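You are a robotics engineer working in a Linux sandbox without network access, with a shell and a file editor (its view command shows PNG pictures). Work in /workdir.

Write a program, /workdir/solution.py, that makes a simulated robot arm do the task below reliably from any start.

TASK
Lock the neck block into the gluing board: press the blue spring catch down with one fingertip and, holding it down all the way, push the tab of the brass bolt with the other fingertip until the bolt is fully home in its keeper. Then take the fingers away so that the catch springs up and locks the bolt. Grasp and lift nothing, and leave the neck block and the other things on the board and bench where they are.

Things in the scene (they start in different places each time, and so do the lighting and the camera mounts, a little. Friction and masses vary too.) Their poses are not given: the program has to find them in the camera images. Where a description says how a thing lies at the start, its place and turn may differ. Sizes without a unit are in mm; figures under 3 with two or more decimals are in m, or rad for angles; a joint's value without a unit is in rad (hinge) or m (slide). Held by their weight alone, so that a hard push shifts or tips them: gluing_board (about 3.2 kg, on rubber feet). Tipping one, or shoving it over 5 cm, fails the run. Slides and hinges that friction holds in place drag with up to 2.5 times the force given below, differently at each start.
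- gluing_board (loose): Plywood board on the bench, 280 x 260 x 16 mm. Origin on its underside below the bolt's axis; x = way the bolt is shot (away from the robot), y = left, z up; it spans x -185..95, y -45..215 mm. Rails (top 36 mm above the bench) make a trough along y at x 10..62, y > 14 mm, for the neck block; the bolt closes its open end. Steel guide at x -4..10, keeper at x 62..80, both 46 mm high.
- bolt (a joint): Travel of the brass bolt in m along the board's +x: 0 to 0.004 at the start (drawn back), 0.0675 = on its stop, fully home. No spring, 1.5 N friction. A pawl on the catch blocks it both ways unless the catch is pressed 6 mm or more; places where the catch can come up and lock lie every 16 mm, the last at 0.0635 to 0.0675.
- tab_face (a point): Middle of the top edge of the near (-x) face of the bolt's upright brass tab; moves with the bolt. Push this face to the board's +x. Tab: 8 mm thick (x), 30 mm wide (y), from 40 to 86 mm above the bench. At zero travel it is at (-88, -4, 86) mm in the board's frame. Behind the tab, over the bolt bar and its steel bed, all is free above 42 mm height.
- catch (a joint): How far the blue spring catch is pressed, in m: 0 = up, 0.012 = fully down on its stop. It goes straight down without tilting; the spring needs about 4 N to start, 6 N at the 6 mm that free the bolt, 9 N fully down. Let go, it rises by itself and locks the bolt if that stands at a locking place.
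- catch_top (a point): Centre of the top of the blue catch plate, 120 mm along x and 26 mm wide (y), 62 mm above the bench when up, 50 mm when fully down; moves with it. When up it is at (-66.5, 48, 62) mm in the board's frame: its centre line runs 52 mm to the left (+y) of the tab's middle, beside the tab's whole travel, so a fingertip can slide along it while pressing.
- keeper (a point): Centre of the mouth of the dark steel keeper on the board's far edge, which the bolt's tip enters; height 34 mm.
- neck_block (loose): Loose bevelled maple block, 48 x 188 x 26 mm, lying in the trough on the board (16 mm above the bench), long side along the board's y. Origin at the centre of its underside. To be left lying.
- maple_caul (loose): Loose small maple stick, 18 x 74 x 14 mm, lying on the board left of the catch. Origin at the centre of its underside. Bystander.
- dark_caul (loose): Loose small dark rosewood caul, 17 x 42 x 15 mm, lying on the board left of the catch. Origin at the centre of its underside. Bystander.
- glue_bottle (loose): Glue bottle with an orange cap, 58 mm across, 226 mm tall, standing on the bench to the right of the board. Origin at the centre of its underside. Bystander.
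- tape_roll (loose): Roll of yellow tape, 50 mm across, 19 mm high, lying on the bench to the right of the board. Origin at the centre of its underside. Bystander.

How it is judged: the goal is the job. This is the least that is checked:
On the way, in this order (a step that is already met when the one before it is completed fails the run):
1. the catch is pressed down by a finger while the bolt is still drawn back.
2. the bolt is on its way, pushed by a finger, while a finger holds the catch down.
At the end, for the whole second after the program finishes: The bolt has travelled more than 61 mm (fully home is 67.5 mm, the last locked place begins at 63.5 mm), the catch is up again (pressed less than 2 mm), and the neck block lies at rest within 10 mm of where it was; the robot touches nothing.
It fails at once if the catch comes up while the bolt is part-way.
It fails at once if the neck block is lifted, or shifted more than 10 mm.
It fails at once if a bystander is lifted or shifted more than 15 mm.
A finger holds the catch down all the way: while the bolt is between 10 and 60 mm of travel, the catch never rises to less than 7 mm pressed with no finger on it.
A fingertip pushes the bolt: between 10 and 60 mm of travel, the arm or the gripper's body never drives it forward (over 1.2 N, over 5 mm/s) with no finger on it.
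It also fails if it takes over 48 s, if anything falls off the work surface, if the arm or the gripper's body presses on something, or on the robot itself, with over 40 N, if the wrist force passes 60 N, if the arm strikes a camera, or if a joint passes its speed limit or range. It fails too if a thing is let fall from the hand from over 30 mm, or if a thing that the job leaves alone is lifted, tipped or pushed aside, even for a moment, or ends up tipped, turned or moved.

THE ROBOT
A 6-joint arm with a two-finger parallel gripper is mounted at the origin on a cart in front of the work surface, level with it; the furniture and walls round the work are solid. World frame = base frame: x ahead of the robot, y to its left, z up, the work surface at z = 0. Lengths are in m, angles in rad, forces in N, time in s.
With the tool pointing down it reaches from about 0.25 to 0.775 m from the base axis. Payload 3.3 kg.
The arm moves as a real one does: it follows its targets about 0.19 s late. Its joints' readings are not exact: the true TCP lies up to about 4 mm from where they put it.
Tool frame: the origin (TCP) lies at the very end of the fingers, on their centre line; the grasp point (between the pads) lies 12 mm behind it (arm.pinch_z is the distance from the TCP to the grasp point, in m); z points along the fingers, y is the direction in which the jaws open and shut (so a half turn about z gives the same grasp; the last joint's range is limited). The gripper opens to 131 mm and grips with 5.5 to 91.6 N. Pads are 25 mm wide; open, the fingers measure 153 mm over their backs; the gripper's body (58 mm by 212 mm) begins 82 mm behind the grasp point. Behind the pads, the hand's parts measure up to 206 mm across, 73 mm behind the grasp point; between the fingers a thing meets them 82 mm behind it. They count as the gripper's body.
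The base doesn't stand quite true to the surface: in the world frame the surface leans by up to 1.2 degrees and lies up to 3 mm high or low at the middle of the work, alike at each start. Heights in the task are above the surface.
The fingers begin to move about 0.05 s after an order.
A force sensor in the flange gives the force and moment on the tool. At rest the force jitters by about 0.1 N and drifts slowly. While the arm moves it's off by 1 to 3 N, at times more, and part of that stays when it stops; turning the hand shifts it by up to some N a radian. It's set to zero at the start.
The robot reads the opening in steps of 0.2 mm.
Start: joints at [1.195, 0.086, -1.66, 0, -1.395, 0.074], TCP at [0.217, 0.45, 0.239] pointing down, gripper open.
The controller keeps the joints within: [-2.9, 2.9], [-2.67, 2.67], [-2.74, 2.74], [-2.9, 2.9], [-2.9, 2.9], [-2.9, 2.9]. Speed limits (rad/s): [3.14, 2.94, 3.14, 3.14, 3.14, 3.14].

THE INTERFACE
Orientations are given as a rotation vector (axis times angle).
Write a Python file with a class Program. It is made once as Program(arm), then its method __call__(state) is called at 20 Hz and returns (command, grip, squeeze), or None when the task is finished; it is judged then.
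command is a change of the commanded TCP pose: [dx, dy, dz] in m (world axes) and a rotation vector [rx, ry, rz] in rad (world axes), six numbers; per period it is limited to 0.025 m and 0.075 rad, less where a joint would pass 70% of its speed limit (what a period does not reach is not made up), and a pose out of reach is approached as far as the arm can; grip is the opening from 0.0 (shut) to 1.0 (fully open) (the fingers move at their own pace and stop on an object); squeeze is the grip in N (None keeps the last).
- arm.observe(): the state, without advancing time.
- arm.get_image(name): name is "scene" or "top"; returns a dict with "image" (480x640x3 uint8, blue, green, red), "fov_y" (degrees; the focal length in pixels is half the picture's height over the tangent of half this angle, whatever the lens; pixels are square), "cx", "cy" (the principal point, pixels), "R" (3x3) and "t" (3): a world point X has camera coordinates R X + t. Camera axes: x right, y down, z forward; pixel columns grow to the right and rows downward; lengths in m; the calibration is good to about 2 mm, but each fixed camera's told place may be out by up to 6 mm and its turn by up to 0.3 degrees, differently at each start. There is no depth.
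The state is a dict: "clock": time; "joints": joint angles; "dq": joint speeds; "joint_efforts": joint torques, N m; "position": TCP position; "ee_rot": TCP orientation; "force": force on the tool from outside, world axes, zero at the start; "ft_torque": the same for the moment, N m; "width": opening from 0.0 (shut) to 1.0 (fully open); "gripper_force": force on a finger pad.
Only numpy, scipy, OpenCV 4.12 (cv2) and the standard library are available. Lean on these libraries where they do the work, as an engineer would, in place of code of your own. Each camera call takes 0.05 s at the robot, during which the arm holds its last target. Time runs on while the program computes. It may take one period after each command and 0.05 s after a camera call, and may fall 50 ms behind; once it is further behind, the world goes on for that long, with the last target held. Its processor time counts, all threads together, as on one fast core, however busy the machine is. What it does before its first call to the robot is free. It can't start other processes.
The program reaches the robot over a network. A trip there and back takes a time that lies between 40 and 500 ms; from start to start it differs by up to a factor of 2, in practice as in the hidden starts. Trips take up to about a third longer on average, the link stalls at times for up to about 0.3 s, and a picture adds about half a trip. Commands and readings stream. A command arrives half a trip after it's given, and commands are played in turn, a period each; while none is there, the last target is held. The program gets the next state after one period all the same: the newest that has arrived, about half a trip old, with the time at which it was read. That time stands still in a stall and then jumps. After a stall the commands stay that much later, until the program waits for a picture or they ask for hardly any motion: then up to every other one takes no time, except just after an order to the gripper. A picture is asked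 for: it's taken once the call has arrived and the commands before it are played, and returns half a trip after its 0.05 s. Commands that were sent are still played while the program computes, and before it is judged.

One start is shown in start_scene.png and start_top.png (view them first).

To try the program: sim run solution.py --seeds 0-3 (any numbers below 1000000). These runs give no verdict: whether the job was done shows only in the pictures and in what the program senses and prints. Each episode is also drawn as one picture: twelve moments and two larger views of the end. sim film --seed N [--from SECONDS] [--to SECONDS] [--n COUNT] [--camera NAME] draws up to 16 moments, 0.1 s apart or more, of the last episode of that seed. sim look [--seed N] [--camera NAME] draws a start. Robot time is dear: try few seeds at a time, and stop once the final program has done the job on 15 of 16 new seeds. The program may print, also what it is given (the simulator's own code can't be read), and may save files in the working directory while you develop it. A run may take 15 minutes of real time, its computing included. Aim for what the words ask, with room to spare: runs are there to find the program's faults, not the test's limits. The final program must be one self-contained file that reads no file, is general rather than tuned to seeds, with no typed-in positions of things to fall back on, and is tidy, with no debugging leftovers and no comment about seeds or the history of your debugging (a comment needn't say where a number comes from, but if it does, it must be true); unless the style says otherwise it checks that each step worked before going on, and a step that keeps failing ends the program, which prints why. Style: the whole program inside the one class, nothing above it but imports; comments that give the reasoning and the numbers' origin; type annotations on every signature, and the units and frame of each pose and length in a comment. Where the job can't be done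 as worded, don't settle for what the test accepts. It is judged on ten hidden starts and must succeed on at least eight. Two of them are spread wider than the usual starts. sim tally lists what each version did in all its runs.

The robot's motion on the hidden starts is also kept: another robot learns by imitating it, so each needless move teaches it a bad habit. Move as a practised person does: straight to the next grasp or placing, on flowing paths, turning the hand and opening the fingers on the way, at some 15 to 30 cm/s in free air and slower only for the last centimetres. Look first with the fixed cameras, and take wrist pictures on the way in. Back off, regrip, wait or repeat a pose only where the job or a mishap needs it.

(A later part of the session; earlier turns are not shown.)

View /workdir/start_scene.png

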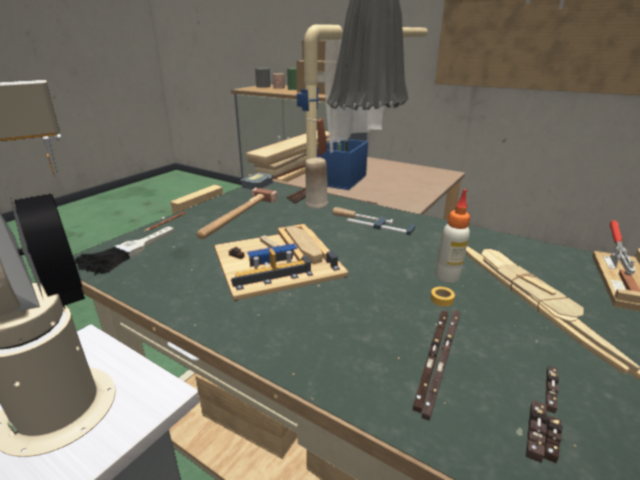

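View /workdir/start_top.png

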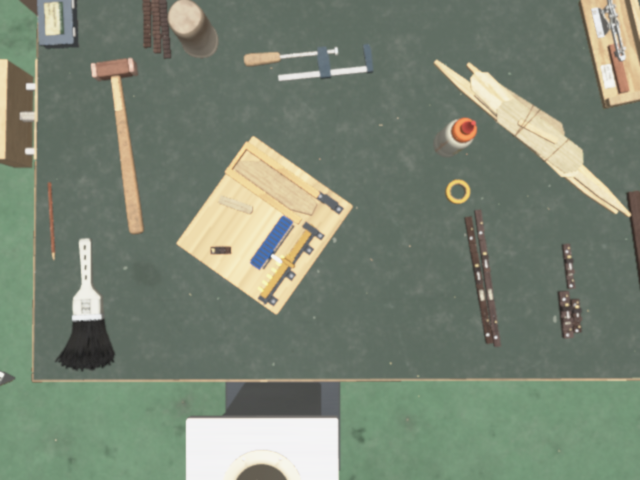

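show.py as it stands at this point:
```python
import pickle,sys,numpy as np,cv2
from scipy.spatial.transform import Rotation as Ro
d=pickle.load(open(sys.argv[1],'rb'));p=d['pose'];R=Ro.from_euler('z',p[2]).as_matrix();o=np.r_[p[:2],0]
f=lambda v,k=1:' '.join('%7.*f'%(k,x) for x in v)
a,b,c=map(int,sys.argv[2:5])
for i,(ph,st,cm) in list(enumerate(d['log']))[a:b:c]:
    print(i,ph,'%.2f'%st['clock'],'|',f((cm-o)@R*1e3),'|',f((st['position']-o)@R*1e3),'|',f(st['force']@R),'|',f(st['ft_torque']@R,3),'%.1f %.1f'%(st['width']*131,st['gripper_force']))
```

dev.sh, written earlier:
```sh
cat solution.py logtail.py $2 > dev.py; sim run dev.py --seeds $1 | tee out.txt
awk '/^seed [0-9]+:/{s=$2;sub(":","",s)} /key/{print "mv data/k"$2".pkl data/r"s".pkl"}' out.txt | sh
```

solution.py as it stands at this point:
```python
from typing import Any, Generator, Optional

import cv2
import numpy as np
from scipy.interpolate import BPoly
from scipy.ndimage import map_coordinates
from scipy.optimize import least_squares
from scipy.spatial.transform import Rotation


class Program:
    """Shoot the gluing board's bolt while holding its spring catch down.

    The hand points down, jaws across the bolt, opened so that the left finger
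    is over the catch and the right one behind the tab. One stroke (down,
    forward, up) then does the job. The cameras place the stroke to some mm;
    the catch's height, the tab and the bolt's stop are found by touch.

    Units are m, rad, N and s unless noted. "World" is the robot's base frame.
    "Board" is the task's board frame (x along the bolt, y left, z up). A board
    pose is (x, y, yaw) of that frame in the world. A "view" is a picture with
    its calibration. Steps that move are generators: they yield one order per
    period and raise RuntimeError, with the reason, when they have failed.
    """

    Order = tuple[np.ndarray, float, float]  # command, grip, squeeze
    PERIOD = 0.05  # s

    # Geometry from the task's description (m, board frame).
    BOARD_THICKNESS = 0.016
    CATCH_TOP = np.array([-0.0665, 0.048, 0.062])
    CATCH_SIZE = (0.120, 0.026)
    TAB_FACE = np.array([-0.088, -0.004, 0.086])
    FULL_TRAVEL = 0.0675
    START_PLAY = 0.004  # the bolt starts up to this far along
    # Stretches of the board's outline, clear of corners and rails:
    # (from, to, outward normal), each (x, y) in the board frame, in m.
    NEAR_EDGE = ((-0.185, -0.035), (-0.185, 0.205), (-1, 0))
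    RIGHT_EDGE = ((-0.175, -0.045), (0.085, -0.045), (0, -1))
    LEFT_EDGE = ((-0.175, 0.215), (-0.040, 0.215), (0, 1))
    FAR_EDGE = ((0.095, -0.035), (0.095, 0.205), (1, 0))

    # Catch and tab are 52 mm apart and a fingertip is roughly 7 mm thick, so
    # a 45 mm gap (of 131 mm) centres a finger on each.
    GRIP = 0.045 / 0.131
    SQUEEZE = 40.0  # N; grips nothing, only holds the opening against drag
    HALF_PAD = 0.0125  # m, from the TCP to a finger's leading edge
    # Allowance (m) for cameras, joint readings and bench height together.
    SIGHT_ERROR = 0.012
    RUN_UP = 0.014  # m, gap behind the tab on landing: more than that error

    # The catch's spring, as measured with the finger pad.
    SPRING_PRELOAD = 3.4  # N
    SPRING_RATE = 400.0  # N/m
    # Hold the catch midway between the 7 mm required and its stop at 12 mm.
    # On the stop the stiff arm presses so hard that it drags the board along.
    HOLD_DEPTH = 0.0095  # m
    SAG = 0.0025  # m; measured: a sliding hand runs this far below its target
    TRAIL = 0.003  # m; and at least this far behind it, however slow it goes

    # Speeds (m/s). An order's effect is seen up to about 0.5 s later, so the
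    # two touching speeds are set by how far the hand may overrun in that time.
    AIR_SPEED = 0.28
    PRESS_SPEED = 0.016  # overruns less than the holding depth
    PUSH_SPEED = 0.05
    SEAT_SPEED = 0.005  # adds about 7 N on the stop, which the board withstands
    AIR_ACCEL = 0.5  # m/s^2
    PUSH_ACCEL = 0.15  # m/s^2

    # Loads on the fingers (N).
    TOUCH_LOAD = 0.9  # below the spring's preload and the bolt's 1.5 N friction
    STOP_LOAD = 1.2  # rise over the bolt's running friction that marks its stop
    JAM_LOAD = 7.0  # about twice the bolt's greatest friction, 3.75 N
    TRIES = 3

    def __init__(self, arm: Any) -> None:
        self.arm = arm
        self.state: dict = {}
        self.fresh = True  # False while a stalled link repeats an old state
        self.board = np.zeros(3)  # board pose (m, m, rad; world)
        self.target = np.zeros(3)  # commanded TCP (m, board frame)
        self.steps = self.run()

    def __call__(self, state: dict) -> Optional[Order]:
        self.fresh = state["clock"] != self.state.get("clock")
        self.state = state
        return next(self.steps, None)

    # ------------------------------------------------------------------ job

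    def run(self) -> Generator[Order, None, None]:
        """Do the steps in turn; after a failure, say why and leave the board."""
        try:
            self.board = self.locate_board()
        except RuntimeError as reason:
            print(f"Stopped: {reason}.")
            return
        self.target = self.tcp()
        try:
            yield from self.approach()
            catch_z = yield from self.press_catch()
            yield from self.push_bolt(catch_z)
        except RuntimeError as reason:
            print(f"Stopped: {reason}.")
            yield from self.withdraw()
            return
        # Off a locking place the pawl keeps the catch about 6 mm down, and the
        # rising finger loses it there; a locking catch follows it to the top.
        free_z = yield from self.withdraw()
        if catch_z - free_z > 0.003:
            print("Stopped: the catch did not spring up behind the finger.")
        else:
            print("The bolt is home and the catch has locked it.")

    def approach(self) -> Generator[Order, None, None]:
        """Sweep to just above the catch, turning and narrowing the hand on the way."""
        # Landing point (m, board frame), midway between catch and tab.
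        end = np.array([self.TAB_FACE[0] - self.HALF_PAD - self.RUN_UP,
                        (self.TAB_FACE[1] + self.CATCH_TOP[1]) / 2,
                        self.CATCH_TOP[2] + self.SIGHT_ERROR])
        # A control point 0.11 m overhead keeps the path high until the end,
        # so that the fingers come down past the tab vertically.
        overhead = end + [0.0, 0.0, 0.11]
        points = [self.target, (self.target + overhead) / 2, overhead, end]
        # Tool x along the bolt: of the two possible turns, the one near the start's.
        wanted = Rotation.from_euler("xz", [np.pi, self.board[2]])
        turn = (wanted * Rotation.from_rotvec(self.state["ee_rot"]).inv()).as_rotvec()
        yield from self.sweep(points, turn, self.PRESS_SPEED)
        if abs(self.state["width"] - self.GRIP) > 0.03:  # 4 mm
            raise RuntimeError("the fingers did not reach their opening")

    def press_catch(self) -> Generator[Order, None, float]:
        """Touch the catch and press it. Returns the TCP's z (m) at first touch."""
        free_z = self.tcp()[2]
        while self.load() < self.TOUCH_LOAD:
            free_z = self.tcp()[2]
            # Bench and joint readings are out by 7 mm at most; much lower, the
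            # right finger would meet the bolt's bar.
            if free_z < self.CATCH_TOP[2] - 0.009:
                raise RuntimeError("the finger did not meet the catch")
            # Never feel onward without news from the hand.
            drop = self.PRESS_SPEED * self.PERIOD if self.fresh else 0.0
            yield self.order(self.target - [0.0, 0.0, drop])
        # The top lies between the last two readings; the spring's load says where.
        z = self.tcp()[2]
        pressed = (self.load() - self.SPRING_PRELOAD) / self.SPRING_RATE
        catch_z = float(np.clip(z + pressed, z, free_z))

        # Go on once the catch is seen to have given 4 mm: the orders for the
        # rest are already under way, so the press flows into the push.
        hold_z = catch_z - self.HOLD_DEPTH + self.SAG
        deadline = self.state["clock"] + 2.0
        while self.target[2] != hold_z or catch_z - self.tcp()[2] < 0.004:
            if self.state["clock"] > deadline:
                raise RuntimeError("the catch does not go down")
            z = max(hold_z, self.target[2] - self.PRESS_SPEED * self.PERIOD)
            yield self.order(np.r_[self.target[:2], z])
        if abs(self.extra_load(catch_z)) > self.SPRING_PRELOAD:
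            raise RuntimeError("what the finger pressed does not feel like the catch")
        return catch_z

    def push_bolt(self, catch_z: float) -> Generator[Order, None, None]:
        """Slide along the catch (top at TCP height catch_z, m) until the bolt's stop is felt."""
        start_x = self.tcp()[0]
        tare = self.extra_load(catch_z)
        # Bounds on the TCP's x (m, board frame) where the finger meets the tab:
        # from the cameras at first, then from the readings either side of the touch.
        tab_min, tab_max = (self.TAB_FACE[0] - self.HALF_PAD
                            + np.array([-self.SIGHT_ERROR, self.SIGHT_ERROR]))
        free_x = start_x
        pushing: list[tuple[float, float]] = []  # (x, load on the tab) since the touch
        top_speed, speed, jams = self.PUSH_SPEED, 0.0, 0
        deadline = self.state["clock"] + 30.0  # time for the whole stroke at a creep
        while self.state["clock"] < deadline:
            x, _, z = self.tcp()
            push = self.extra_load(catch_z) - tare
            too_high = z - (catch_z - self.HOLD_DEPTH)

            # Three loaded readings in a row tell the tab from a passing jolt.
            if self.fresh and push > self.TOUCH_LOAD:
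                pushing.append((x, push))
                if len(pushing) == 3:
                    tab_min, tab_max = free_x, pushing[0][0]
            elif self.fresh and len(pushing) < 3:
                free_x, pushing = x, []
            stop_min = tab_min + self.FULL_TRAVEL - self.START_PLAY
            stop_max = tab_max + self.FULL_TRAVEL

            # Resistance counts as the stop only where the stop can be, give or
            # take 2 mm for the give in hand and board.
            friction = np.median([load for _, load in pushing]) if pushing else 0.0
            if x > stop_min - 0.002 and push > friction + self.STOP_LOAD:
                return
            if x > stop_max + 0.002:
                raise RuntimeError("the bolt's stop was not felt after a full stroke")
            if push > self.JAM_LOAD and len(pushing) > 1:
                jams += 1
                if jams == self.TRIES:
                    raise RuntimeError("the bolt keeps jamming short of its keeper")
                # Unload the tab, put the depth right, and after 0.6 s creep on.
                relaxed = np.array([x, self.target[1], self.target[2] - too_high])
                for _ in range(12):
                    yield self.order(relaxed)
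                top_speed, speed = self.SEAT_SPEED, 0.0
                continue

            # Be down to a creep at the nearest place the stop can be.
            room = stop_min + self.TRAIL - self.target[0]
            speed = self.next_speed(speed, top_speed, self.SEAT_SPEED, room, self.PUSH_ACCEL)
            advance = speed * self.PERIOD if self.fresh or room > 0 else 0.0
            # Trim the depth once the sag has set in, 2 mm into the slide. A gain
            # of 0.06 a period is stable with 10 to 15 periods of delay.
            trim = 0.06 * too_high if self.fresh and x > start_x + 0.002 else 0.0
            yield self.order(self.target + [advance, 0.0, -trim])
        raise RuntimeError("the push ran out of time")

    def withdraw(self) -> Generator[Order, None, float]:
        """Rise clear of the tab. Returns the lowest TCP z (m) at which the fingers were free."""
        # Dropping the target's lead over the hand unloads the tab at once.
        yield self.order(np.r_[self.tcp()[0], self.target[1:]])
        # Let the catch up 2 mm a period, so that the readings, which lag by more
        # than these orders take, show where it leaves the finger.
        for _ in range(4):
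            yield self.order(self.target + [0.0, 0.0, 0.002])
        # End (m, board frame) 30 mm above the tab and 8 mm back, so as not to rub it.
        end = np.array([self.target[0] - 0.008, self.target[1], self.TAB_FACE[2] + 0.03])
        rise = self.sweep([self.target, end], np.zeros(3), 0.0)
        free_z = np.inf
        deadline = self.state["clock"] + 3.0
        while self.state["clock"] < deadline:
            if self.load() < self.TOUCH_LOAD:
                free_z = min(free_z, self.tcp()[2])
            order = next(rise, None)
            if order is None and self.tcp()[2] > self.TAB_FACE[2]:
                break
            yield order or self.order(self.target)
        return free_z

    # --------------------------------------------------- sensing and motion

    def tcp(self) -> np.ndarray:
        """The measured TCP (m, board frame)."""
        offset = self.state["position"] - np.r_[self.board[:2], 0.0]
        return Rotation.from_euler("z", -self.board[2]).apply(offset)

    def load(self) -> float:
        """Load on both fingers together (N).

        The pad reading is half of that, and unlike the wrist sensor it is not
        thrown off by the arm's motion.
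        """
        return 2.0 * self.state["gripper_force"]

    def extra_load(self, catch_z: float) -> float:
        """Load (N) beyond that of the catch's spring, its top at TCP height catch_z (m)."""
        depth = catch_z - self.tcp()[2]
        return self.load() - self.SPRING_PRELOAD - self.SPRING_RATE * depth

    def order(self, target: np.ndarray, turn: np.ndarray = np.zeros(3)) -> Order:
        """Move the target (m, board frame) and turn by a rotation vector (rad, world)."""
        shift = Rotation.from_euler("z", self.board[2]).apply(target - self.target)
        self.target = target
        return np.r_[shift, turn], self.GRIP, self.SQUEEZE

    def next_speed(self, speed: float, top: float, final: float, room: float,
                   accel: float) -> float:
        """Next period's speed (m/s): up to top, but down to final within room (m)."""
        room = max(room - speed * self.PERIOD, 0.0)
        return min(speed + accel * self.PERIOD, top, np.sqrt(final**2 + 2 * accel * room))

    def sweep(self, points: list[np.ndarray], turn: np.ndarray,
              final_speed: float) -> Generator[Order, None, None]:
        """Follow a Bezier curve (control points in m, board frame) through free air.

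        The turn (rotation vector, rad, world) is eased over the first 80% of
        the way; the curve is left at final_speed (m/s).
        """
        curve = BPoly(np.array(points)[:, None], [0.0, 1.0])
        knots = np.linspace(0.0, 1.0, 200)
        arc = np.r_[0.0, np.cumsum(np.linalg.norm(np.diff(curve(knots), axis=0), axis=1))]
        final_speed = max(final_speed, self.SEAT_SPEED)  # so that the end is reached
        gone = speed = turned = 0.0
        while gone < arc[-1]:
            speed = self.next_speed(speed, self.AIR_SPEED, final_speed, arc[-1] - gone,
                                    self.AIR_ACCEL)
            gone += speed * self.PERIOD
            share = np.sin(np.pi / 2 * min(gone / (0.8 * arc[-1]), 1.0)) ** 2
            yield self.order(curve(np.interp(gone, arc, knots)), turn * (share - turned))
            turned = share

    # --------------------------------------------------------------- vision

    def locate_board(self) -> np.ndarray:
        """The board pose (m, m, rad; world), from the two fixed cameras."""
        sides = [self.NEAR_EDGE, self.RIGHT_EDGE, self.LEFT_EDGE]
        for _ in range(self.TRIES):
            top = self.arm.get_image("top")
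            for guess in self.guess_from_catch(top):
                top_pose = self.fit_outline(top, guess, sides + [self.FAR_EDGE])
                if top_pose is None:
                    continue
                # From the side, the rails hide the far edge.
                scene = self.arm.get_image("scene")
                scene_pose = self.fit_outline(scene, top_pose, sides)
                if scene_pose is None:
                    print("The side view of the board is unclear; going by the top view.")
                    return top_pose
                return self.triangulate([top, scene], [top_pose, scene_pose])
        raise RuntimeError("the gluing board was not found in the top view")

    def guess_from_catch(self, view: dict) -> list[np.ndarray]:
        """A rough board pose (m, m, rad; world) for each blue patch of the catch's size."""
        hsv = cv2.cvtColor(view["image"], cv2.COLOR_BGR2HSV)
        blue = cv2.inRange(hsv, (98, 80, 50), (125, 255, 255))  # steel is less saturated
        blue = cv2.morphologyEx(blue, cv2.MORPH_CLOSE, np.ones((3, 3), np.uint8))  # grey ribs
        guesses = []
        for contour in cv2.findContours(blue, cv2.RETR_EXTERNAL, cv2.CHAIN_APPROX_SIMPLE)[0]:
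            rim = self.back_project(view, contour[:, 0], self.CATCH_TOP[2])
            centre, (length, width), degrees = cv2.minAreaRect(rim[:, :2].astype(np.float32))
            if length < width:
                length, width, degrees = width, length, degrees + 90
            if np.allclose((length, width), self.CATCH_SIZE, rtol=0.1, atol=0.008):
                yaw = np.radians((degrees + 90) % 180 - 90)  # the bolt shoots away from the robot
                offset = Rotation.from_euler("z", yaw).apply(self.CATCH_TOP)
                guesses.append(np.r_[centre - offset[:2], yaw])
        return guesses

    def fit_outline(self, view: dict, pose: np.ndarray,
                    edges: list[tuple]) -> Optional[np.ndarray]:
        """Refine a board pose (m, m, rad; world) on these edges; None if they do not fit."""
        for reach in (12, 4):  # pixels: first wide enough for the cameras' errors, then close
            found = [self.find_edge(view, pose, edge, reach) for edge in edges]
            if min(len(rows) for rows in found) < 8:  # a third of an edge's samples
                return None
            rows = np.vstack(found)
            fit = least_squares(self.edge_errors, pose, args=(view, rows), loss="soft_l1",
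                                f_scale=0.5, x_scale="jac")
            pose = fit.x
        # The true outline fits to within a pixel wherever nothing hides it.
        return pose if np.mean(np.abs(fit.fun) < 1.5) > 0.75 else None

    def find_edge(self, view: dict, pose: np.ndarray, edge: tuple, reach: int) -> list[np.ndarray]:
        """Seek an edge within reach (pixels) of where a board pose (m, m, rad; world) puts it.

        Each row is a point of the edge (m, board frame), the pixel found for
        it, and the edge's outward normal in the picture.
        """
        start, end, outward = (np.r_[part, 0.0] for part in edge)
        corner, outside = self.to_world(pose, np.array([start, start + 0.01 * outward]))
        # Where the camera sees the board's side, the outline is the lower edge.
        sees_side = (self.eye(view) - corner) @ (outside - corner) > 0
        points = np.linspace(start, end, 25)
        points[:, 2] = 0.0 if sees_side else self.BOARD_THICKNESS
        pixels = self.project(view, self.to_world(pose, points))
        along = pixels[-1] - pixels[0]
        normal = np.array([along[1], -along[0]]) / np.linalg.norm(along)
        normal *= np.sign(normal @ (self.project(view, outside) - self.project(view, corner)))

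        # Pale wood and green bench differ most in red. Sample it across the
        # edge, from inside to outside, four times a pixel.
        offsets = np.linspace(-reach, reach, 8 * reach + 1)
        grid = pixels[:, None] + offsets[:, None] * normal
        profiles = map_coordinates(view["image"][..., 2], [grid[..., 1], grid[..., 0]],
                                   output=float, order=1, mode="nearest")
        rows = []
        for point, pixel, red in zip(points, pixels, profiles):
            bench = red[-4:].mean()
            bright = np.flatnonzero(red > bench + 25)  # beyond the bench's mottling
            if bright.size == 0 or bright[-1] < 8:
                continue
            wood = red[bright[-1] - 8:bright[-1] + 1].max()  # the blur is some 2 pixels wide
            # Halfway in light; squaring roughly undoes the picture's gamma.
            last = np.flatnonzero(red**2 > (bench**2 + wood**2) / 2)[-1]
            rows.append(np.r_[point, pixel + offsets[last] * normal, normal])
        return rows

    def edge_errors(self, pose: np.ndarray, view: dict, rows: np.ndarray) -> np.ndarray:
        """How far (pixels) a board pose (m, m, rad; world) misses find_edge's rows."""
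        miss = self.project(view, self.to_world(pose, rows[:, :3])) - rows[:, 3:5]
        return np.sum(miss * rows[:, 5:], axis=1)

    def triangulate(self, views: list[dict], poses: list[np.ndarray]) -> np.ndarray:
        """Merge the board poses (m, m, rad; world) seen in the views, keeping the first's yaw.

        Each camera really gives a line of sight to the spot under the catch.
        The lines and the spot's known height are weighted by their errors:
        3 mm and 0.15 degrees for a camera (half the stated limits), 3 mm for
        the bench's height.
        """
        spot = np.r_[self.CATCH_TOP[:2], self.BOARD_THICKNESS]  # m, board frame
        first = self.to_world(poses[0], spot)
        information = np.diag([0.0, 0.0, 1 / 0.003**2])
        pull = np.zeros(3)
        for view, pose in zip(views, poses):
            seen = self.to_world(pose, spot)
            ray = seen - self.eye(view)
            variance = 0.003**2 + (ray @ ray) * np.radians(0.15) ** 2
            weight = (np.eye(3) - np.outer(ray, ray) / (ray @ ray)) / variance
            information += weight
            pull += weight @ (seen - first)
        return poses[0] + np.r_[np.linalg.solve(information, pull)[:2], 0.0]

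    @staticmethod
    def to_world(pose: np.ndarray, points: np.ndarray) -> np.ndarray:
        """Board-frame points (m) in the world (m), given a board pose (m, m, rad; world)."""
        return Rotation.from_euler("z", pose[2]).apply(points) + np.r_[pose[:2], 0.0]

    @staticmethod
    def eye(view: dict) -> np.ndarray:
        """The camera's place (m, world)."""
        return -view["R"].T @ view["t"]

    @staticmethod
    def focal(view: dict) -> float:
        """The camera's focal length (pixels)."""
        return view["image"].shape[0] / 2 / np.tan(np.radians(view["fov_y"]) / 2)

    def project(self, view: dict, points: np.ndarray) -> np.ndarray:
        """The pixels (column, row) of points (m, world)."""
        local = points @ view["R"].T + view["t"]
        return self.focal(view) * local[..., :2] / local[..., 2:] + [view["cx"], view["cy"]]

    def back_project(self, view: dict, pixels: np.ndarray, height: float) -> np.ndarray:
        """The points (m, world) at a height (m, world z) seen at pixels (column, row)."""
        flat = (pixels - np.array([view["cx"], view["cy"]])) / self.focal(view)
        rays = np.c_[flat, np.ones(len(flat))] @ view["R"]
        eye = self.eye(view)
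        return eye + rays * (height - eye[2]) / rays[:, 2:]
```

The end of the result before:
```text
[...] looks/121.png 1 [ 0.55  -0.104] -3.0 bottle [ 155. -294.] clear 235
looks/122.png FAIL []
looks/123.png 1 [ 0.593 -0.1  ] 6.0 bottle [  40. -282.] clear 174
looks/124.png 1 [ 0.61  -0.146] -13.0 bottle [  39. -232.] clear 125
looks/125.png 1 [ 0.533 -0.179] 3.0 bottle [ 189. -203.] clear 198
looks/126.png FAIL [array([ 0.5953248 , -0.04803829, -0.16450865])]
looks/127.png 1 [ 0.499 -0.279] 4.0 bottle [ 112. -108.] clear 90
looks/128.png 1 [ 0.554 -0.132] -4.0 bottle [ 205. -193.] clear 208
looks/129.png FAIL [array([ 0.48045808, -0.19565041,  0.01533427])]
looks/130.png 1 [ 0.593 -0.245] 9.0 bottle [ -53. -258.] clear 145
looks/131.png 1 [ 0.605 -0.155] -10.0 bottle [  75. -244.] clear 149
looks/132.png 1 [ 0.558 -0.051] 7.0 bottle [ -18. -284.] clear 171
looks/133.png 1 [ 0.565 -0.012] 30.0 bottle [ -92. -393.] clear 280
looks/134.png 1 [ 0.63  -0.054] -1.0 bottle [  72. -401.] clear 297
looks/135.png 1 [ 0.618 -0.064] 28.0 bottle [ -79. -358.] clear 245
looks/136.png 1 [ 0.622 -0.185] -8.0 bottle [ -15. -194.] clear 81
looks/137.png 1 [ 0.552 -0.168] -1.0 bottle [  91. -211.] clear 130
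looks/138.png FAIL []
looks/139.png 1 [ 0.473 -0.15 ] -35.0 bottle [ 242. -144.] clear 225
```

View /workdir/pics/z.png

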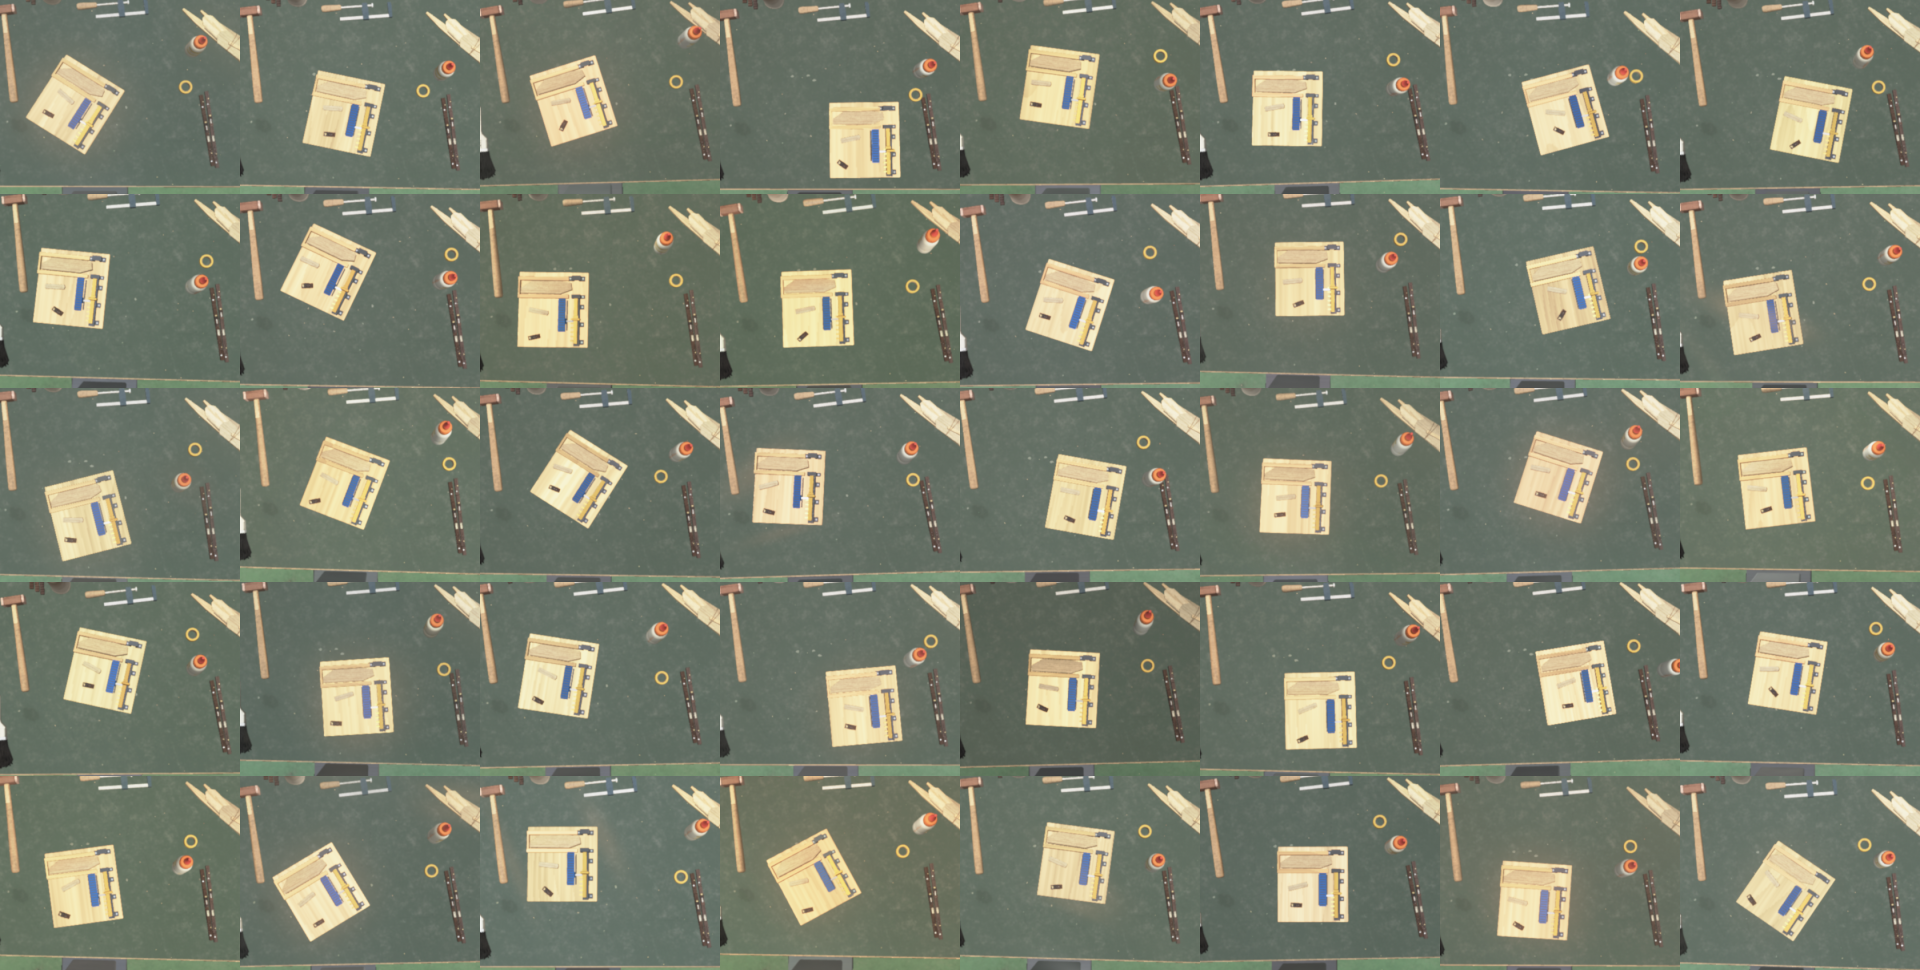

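```bash
cd /workdir; cat > lk2.py <<'E'
import pickle,glob
from solution import *
c=pickle.load(open('data/s3.pkl','rb'))['top'];P=Program(None);t0=c['t'].copy()
E=[P.NEAR_EDGE,P.RIGHT_EDGE,P.LEFT_EDGE,P.FAR_EDGE]
for s in (109,111,116,126,129):
    c['image']=cv2.imread(f'looks/{s}.png');r=[]
    for dz in (-.06,-.045,-.03,-.015,0,.015,.03):
        c['t']=t0+[0,0,dz];r.append(int(P.fit_outline(c,P.guess_from_catch(c)[0],E) is not None))
    print(s,r)
T=[]
for f in sorted(glob.glob('looks/*.png')):
    im=cv2.imread(f);d=cv2.blur(im[...,0].astype(np.float32)-im[...,1],(7,7));d[:110]=0;d[380:]=0
    y,x=np.unravel_index(d.argmax(),d.shape);print(f[6:9],im[y-3:y+4,x-3:x+4].mean((0,1)).round(),np.median(im[100:380,150:450],axis=(0,1)),end=' | ')
    if f[6:9] in('115','122','138','125','133','119'):T.append(cv2.resize(im[y-90:y+90,x-110:x+70],None,fx=3,fy=3,interpolation=cv2.INTER_CUBIC))
cv2.imwrite('pics/z.png',np.vstack([np.hstack(T[:3]),np.hstack(T[3:])]))
E
python3 lk2.py; grep -n "range(4)" solution.py
```

View /workdir/pics/z.png

```text
109 [0, 1, 1, 1, 0, 0, 0]
111 [0, 1, 1, 1, 0, 0, 0]
116 [0, 1, 1, 1, 0, 0, 0]
126 [0, 1, 1, 1, 0, 0, 0]
129 [0, 1, 1, 1, 0, 0, 0]
100 [167. 128. 118.] [103. 114. 104.] | 101 [174. 116.  82.] [104. 115. 103.] | 102 [189. 136. 114.] [ 99. 113. 105.] | 103 [183. 121.  85.] [ 98. 110. 100.] | 104 [171. 118.  85.] [ 97. 110. 100.] | 105 [170. 114.  84.] [100. 111. 100.] | 106 [160. 108.  77.] [101. 111. 100.] | 107 [159. 107.  77.] [100. 111. 100.] | 108 [173. 117.  83.] [100. 113. 100.] | 109 [159. 105.  74.] [101. 112. 101.] | 110 [162. 117.  84.] [ 94. 111. 101.] | 111 [156. 111.  76.] [ 93. 110.  98.] | 112 [184. 120.  84.] [102. 111. 101.] | 113 [170. 122. 102.] [ 99. 111. 103.] | 114 [185. 125.  87.] [104. 115. 102.] | 115 [165. 120. 101.] [103. 114. 104.] | 116 [178. 128. 107.] [103. 114. 104.] | 117 [173. 119.  85.] [103. 117. 106.] | 118 [156. 108.  80.] [ 98. 109.  98.] | 119 [162. 107.  77.] [101. 112. 102.] | 120 [167.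 113.  80.] [102. 113. 102.] | 121 [186. 136. 116.] [ 99. 112. 104.] | 122 [174. 129. 124.] [104. 115. 107.] | 123 [165. 118.  85.] [103. 119. 108.] | 124 [188. 125.  88.] [100. 114. 101.] | 125 [172. 128. 116.] [ 99. 110. 100.] | 126 [161. 112.  80.] [101. 112. 100.] | 127 [173. 125. 106.] [101. 113. 104.] | 128 [170. 117.  83.] [86. 98. 90.] | 129 [165. 112.  80.] [ 99. 111. 100.] | 130 [160. 113.  82.] [ 98. 110. 100.] | 131 [175. 115.  82.] [102. 112. 101.] | 132 [185. 126.  87.] [ 98. 116. 103.] | 133 [177. 130. 120.] [102. 113. 103.] | 134 [177. 119.  80.] [108. 118. 105.] | 135 [165. 131. 115.] [ 98. 118. 112.] | 136 [178. 124.  95.] [102. 115. 104.] | 137 [176. 114.  78.] [ 97. 107.  95.] | 138 [180. 134. 123.] [100. 115. 109.] | 139 [167. 119.  97.] [106. 117. 106.] | 223:        for _ in range(4):
```

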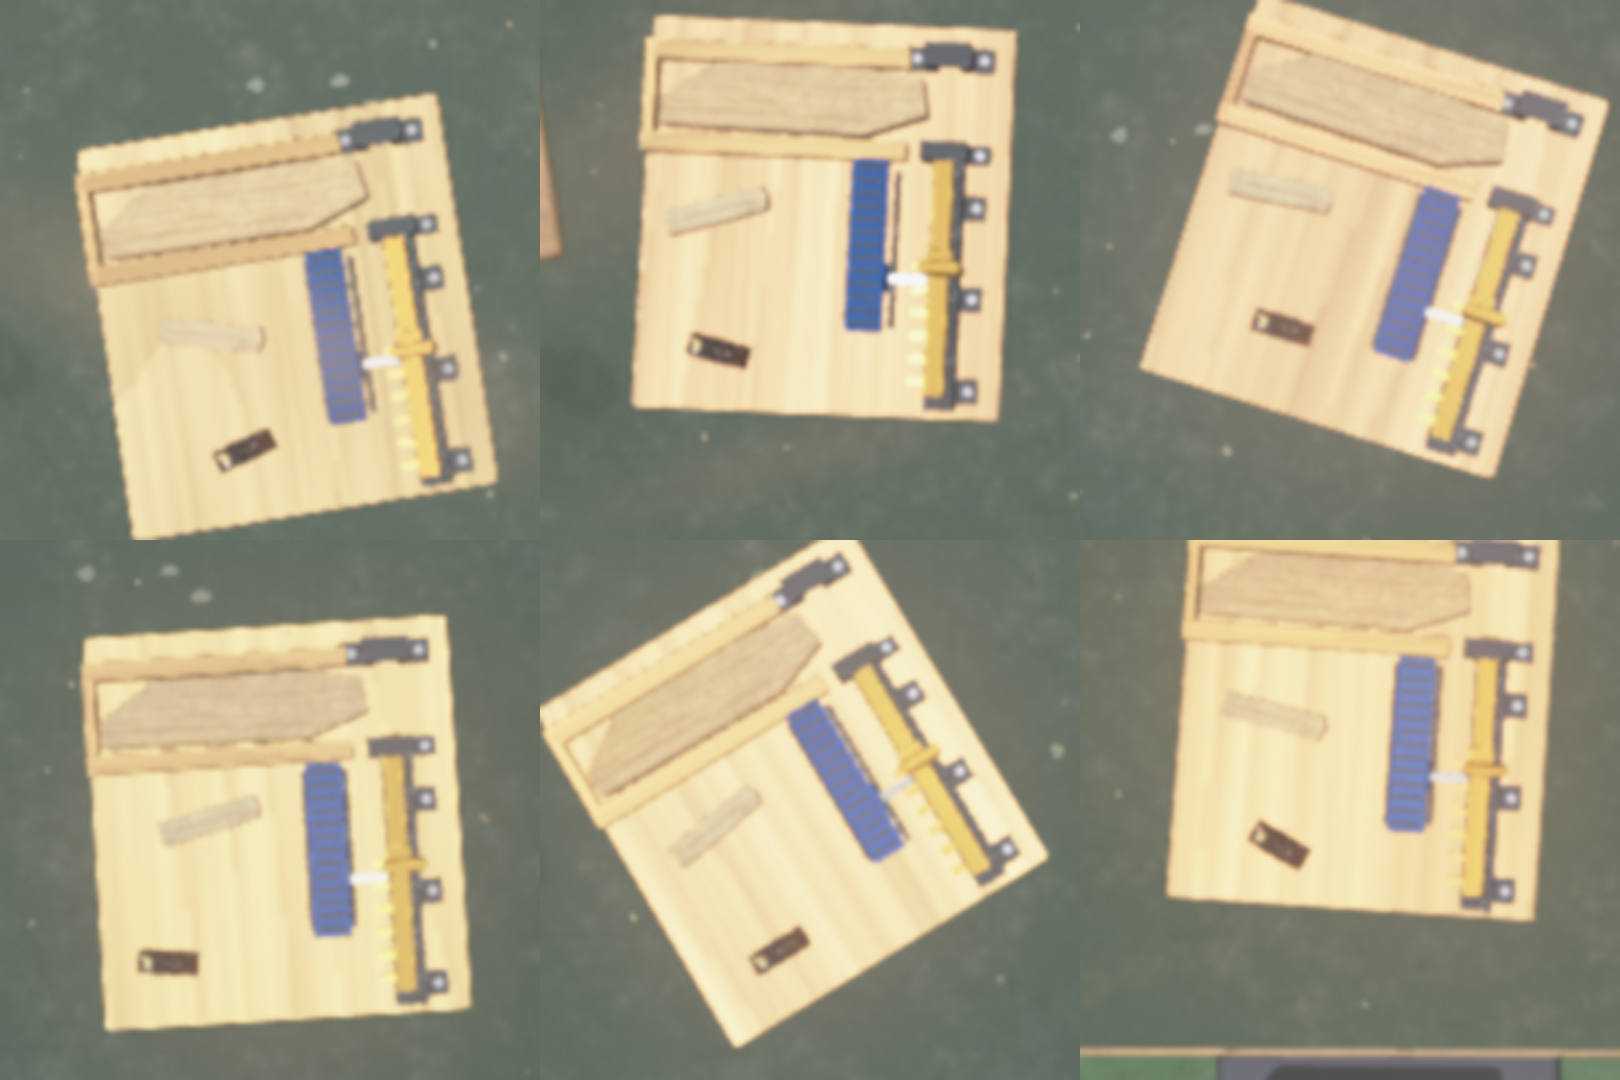

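```bash
cd /workdir; python3 - <<'E'
s=open('solution.py').read()
a=s.index('        hsv = cv2.cvtColor');b=s.index('            rim = self.back_project')
s=s[:a]+'''        # Glare washes out the catch's hue and saturation, but its blue stays
        # some 35 to 65 levels above its green. Three thresholds allow for more.
        blueness = cv2.blur(cv2.subtract(view["image"][..., 0], view["image"][..., 1]), (3, 3))
        contours = []
        for level in (20, 30, 12):
            contours += cv2.findContours(cv2.inRange(blueness, level, 255), cv2.RETR_EXTERNAL,
                                         cv2.CHAIN_APPROX_SIMPLE)[0]
        guesses = []
        for contour in contours:
'''+s[b:]
s=s.replace("np.abs(fit.fun) < 1.5","np.abs(fit.fun) < 2.0").replace("fits to within a pixel wherever","fits to a pixel or so wherever")
open('solution.py','w').write(s)
E
cat > lk3.py <<'E'
import pickle,glob
from solution import *
c=pickle.load(open('data/s3.pkl','rb'))['top'];P=Program(None);c['t'][2]-=.015
for f in sorted(glob.glob('looks/*.png'))+['start_top.png']:
    c['image']=cv2.imread(f);g=P.guess_from_catch(c)
    ok=[P.fit_outline(c,x,[P.NEAR_EDGE,P.RIGHT_EDGE,P.LEFT_EDGE,P.FAR_EDGE]) is not None for x in g]
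    print(f[6:9],f'{sum(ok)}/{len(g)}',end='; ')
print()
E
python3 lk3.py; sh dev.sh 103,106,133,139; python3 rep.py 103 106 133 139;  python3 show.py data/r133.pkl -26 1000 1
```

View /workdir/pics/z.png

```text
100 3/3; 101 3/3; 102 3/3; 103 3/3; 104 3/3; 105 3/3; 106 3/3; 107 3/3; 108 3/3; 109 3/3; 110 3/3; 111 3/3; 112 3/3; 113 3/3; 114 3/3; 115 2/2; 116 3/3; 117 3/3; 118 3/3; 119 3/3; 120 3/3; 121 3/3; 122 3/3; 123 3/3; 124 3/3; 125 3/3; 126 3/3; 127 3/3; 128 3/3; 129 3/3; 130 3/3; 131 3/3; 132 3/3; 133 3/3; 134 3/3; 135 3/3; 136 3/3; 137 3/3; 138 3/3; 139 3/3; top 3/3; 
seed 103: ran (11.64 s)
  peaks (forces smoothed over 0.04 s; joint_speed as a share of its limit): {'wrist_N': 18.26, 'joint_speed': 0.3}
  printed:
    The bolt is home and the catch has locked it.
    key 1426945
seed 106: ran (12.43 s)
  peaks (forces smoothed over 0.04 s; joint_speed as a share of its limit): {'wrist_N': 21.62, 'joint_speed': 0.24}
  printed:
    The bolt is home and the catch has locked it.
    key 1740476
seed 133: ran (10.46 s)
  peaks (forces smoothed over 0.04 s; joint_speed as a share of its limit): {'wrist_N': 18.7, 'joint_speed': 0.22}
  printed:
    The bolt is home and the catch has locked it.
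    key 1244842
seed 139: ran (11.15 s)
  peaks (forces smoothed over 0.04 s; joint_speed as a share of its limit): {'wrist_N': 18.79, 'joint_speed': 0.25}
  printed:
    The bolt is home and the catch has locked it.
    key 1547881
seed 103 drawn, picture: /workdir/pics/film_14_103.png
seed 106 drawn, picture: /workdir/pics/film_14_106.png
seed 133 drawn, picture: /workdir/pics/film_14_133.png
seed 139 drawn, picture: /workdir/pics/film_14_139.png
4 run
103: pose 0.463 -0.294 1 top 64.1 tare -0.04 tab x -100.2 stop x -36.2 dy -1.0 depth@tab 9.2 [9.2,9.6] bolt 1.92->1.75 Fx run 8.7 max 15.3 lead 6.9 vend 5 t 4.9/8.5/9.5 stale 0 shift [0.  0.1 0. ]
106: pose 0.595 -0.221 16 top 64.6 tare -0.01 tab x -98.8 stop x -32.9 dy -1.4 depth@tab 9.2 [9.2,9.7] bolt 2.75->2.66 Fx run 10.2 max 18.2 lead 7.8 vend 5 t 5.0/9.2/10.2 stale 7 shift [0.1 0.  0. ]
133: pose 0.591 -0.010 30 top 67.2 tare -0.01 tab x -104.1 stop x -40.8 dy -1.3 depth@tab 9.4 [9.4,9.7] bolt 2.42->2.42 Fx run 10.9 max 15.3 lead 7.1 vend 5 t 4.0/7.4/8.4 stale 0 shift [ 0.1  0.  -0. ]
139: pose 0.509 -0.151 -33 top 66.8 tare -0.01 tab x -104.2 stop x -40.3 dy -0.8 depth@tab 9.2 [9.2,9.7] bolt 3.50->3.16 Fx run 9.9 max 15.9 lead 6.0 vend 5 t 4.4/7.7/8.7 stale 0 shift [ 0.6 -0.5 -0. ]
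135 push 7.15 |   -34.8    22.0    60.3 |   -41.9    20.7    57.6 |   -10.4    -0.7     9.3 |   0.418   2.178   0.205 44.9 4.8
136 push 7.20 |   -34.5    22.0    60.3 |   -41.6    20.6    57.6 |   -10.3    -0.5     9.1 |   0.405   2.180   0.204 44.9 4.8
137 push 7.25 |   -34.3    22.0    60.3 |   -41.4    20.6    57.6 |   -10.3    -0.5     9.1 |   0.420   2.181   0.206 44.9 4.8
138 push 7.30 |   -34.0    22.0    60.3 |   -41.1    20.7    57.6 |   -10.3    -0.8     8.7 |   0.426   2.184   0.196 44.9 4.8
139 push 7.35 |   -33.8    22.0    60.3 |   -40.9    20.7    57.6 |   -10.0    -1.1     9.1 |   0.422   2.196   0.233 44.9 4.8
140 with 7.39 |   -40.8    22.0    60.3 |   -40.8    20.7    57.6 |   -11.6    -1.3     9.7 |   0.312   2.489   0.189 44.9 5.5
141 with 7.45 |   -40.8    22.0    62.3 |   -40.7    20.7    57.6 |   -12.7    -2.0    10.9 |   0.190   2.677   0.184 44.9 5.9
142 with 7.50 |   -40.8    22.0    64.3 |   -40.7    20.7    57.6 |   -13.6    -1.8    11.5 |   0.159   2.877   0.176 44.9 6.2
143 with 7.55 |   -40.8    22.0    66.3 |   -40.7    20.7    57.6 |   -14.6    -1.6    12.0 |   0.143   3.065   0.117 44.9 6.8
144 with 7.60 |   -40.8    22.0    68.3 |   -40.7    20.7    57.6 |   -14.3    -1.6    12.3 |   0.095   3.027   0.106 44.9 6.9
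145 with 7.65 |   -41.0    22.0    69.5 |   -40.7    20.7    57.6 |   -13.5    -2.0    12.1 |   0.046   2.925   0.138 44.9 6.8
146 with 7.70 |   -41.4    22.0    72.0 |   -40.8    20.8    57.8 |    -5.8    -5.8     6.0 |  -0.717   1.311   0.101 44.9 4.6
147 with 7.75 |   -42.0    22.0    75.7 |   -40.9    20.8    58.6 |    -3.1    -7.0     6.0 |  -0.960   0.723   0.079 44.9 3.9
148 with 7.80 |   -42.8    22.0    80.6 |   -40.8    20.8    59.8 |    -6.5    -4.7     4.2 |  -0.601   1.492   0.098 44.9 4.3
149 with 7.85 |   -43.9    22.0    86.8 |   -40.8    20.8    61.2 |    -5.0    -5.6     4.0 |  -0.758   1.234   0.102 44.9 3.7
150 with 7.90 |   -45.1    22.0    94.2 |   -40.8    20.8    62.7 |    -3.4    -6.7     4.6 |  -0.960   0.931   0.123 44.9 3.1
151 with 7.95 |   -46.1    22.0   100.1 |   -40.9    20.8    64.4 |    -0.4    -6.1     4.8 |  -1.020   0.359   0.065 44.9 2.4
152 with 8.00 |   -46.9    22.0   105.1 |   -41.0    21.0    66.3 |     1.6    -4.8     3.1 |  -0.769  -0.437  -0.027 44.9 1.9
153 with 8.05 |   -47.6    22.0   108.9 |   -42.2    21.6    68.8 |     0.1    -1.1    -1.6 |   0.003  -0.008   0.051 44.9 0.0
154 with 8.10 |   -48.1    22.0   111.8 |   -44.6    22.9    72.4 |     0.1    -1.5    -1.1 |   0.011   0.054   0.039 45.1 0.0
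155 with 8.15 |   -48.4    22.0   113.6 |   -46.0    23.6    77.4 |     0.4    -2.9    -0.1 |   0.001   0.037   0.034 45.1 0.0
156 with 8.20 |   -48.6    22.0   114.8 |   -46.4    23.6    83.9 |     1.3    -2.4    -0.7 |   0.005  -0.003   0.040 45.1 0.0
157 with 8.25 |   -48.7    22.0   115.4 |   -46.3    23.2    90.9 |     1.5    -0.9     0.3 |   0.007  -0.001   0.034 45.1 0.0
158 with 8.30 |   -48.7    22.0   115.7 |   -46.2    22.7    97.6 |     1.8    -1.7     0.9 |  -0.023   0.007   0.053 45.1 0.0
159 with 8.35 |   -48.8    22.0   116.0 |   -46.2    22.3   103.2 |     1.0    -1.3     0.7 |  -0.017  -0.012   0.045 45.1 0.0
160 end 8.40 |   -48.8    22.0   116.0 |   -46.5    22.1   107.5 |    -0.2    -1.4    -0.1 |  -0.010  -0.010   0.029 45.1 0.0
```

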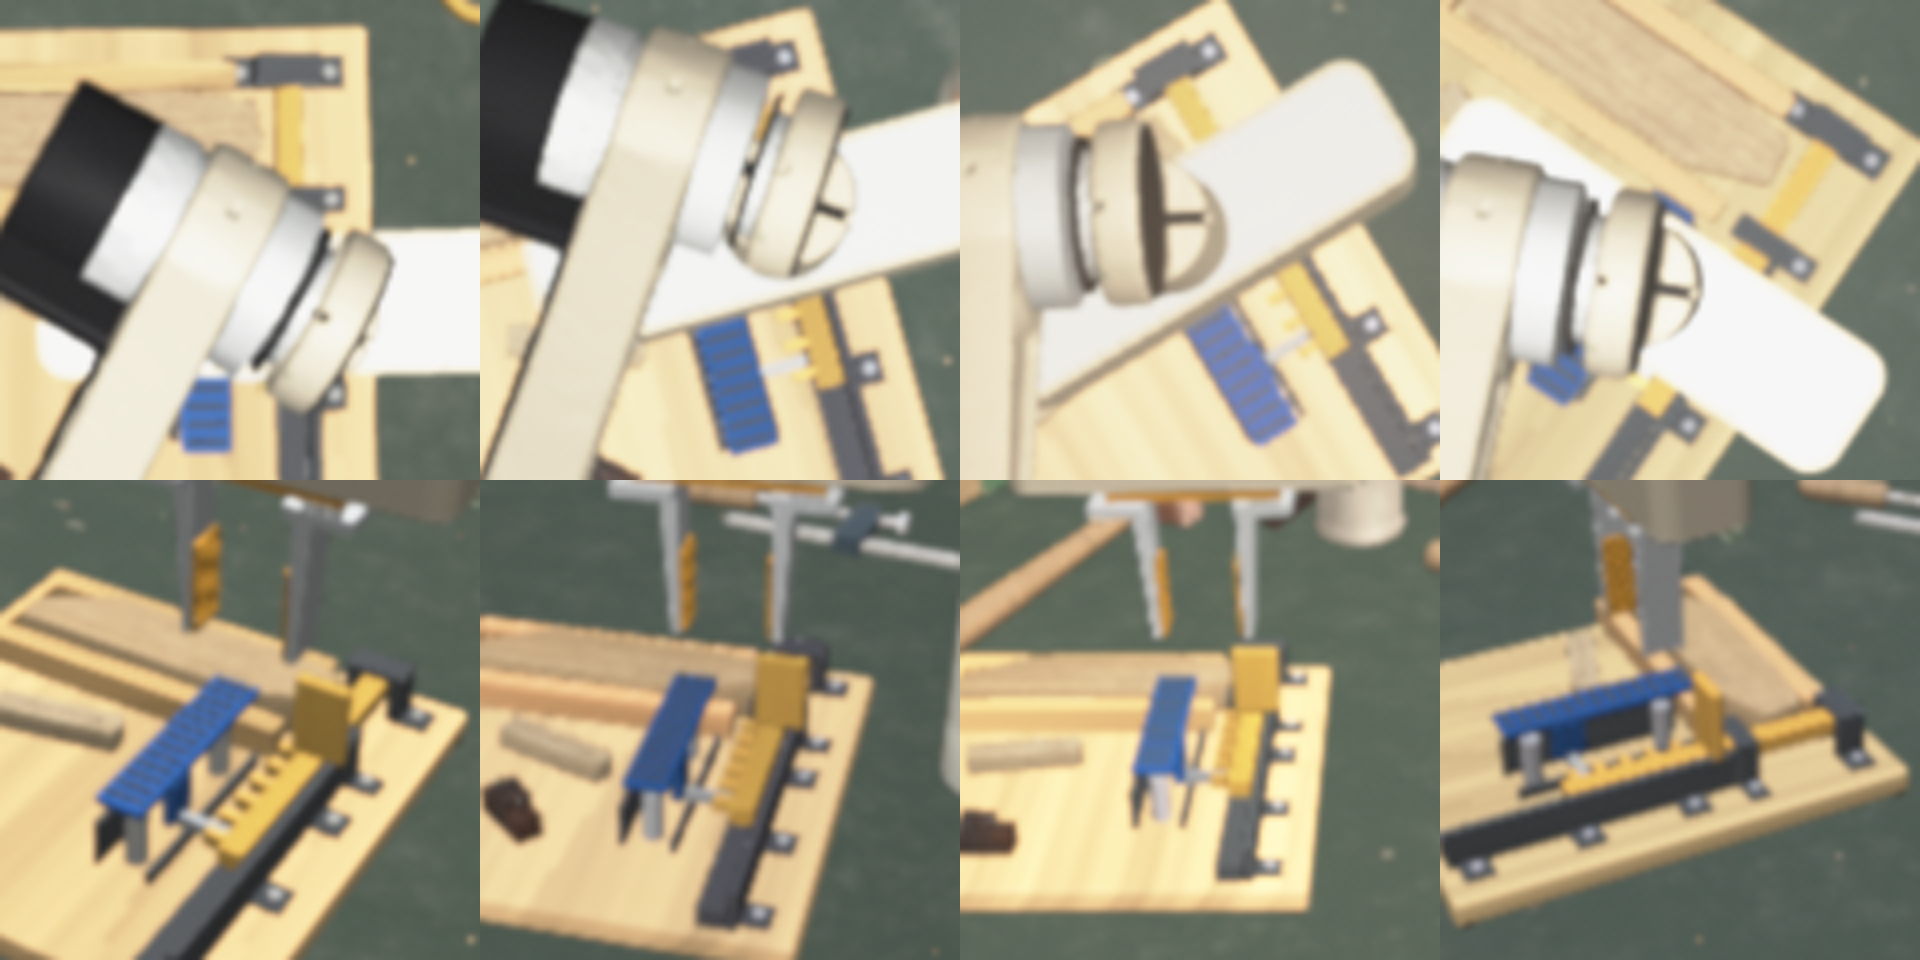

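```bash
cd /workdir; python3 - <<'E'
s=open('solution.py').read()
def rep(a,b):
    global s
    assert s.count(a)==1,a
    s=s.replace(a,b)
rep("RUN_UP = 0.014 ","RUN_UP = 0.017 ")
rep('''        # Let the catch up 2 mm a period, so that the readings, which lag by more
        # than these orders take, show where it leaves the finger.
''','''        # Start at 2 mm a period, so that the readings, which come in later, lie
        # close enough to show where the catch leaves the finger.
''')
rep("are out by 7 mm at most; much lower, the","are out by up to some 7 mm; much lower, the")
rep('''        pushing: list[tuple[float, float]] = []  # (x, load on the tab) since the touch
''','''        # Readings since the touch: (TCP x in m, load on the tab in N, catch depth in m).
        pushing: list[tuple[float, float, float]] = []
''')
rep("pushing.append((x, push))","pushing.append((x, push, catch_z - z))")
rep('''            friction = np.median([load for _, load in pushing]) if pushing else 0.0
            if x > stop_min - 0.002 and push > friction + self.STOP_LOAD:
                return
''','''            if pushing and x > stop_min - 0.002:
                places, loads, depths = np.transpose(pushing)
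                if push > np.median(loads) + self.STOP_LOAD:
                    print(f"Pushed the bolt about {1000 * (x - places[0]):.0f} mm to its stop, "
                          f"the catch {1000 * depths.min():.1f} to {1000 * depths.max():.1f} "
                          "mm down.")
                    return
''')
open('solution.py','w').write(s)
E
cat > mock.py <<'E'
import pickle
from solution import *
d=pickle.load(open('data/s3.pkl','rb'))
for case in ('ok','nocatch','jam','notab','stuckcatch','blind'):
    class A:
        def get_image(s,n): return dict(d[n],image=d[n]['image']*(case!='blind'))
    P=Program(A());st=dict(d['st']);cmd=st['position'].copy();Q=[cmd.copy()]*8;bolt=.002;print('--',case)
    for i in range(1000):
        r=P(dict(st))
        if r is None:break
        cmd=cmd+r[0][:3];Q.append(cmd);st['position']=Q.pop(0);st['clock']+=.05;st['width']=r[1]
        x,y,z=Rotation.from_euler('z',-P.board[2]).apply(st['position']-np.r_[P.board[:2],0])
        lim=.02 if case=='jam' else .0675;pen=x+.1005-bolt;f=0
        if pen>0 and case!='notab' and z<.086: bolt=min(lim,bolt+pen);f=2+4000*max(x+.1005-lim,0)
        top=.058 if case=='stuckcatch' and bolt>.03 else .064
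        if z<top and case!='nocatch':f+=3.4+400*(.064-z)
        st['gripper_force']=f/2
    print('t',round(st['clock'],1))
E
python3 mock.py && sim run solution.py --seeds 2000-2003
```

```text
-- ok
Pushed the bolt about 65 mm to its stop, the catch 7.0 to 9.6 mm down.
The bolt is home and the catch has locked it.
t 8.1
-- nocatch
Stopped: the finger did not meet the catch.
t 6.0
-- jam
Stopped: the bolt keeps jamming short of its keeper.
t 8.0
-- notab
Stopped: the bolt's stop was not felt after a full stroke.
t 13.2
-- stuckcatch
Pushed the bolt about 65 mm to its stop, the catch 7.0 to 9.6 mm down.
The bolt is home and the catch has locked it.
t 8.1
-- blind
Stopped: the gluing board was not found in the top view.
t 0.0
seed 2000: ran (10.17 s)
  peaks (forces smoothed over 0.04 s; joint_speed as a share of its limit): {'wrist_N': 17.26, 'joint_speed': 0.23}
  printed:
    Pushed the bolt about 66 mm to its stop, the catch 9.4 to 9.7 mm down.
    The bolt is home and the catch has locked it.
seed 2001: ran (10.87 s)
  peaks (forces smoothed over 0.04 s; joint_speed as a share of its limit): {'wrist_N': 20.83, 'joint_speed': 0.21}
  printed:
    Pushed the bolt about 63 mm to its stop, the catch 9.0 to 9.6 mm down.
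    The bolt is home and the catch has locked it.
seed 2002: ran (10.23 s)
  peaks (forces smoothed over 0.04 s; joint_speed as a share of its limit): {'wrist_N': 19.17, 'joint_speed': 0.22}
  printed:
    Pushed the bolt about 65 mm to its stop, the catch 9.4 to 9.7 mm down.
    The bolt is home and the catch has locked it.
seed 2003: ran (10.43 s)
  peaks (forces smoothed over 0.04 s; joint_speed as a share of its limit): {'wrist_N': 19.78, 'joint_speed': 0.26}
  printed:
    Pushed the bolt about 63 mm to its stop, the catch 9.5 to 9.8 mm down.
    The bolt is home and the catch has locked it.
seed 2000 drawn, picture: /workdir/pics/film_18_2000.png
seed 2001 drawn, picture: /workdir/pics/film_18_2001.png
seed 2002 drawn, picture: /workdir/pics/film_18_2002.png
seed 2003 drawn, picture: /workdir/pics/film_18_2003.png
4 run
```

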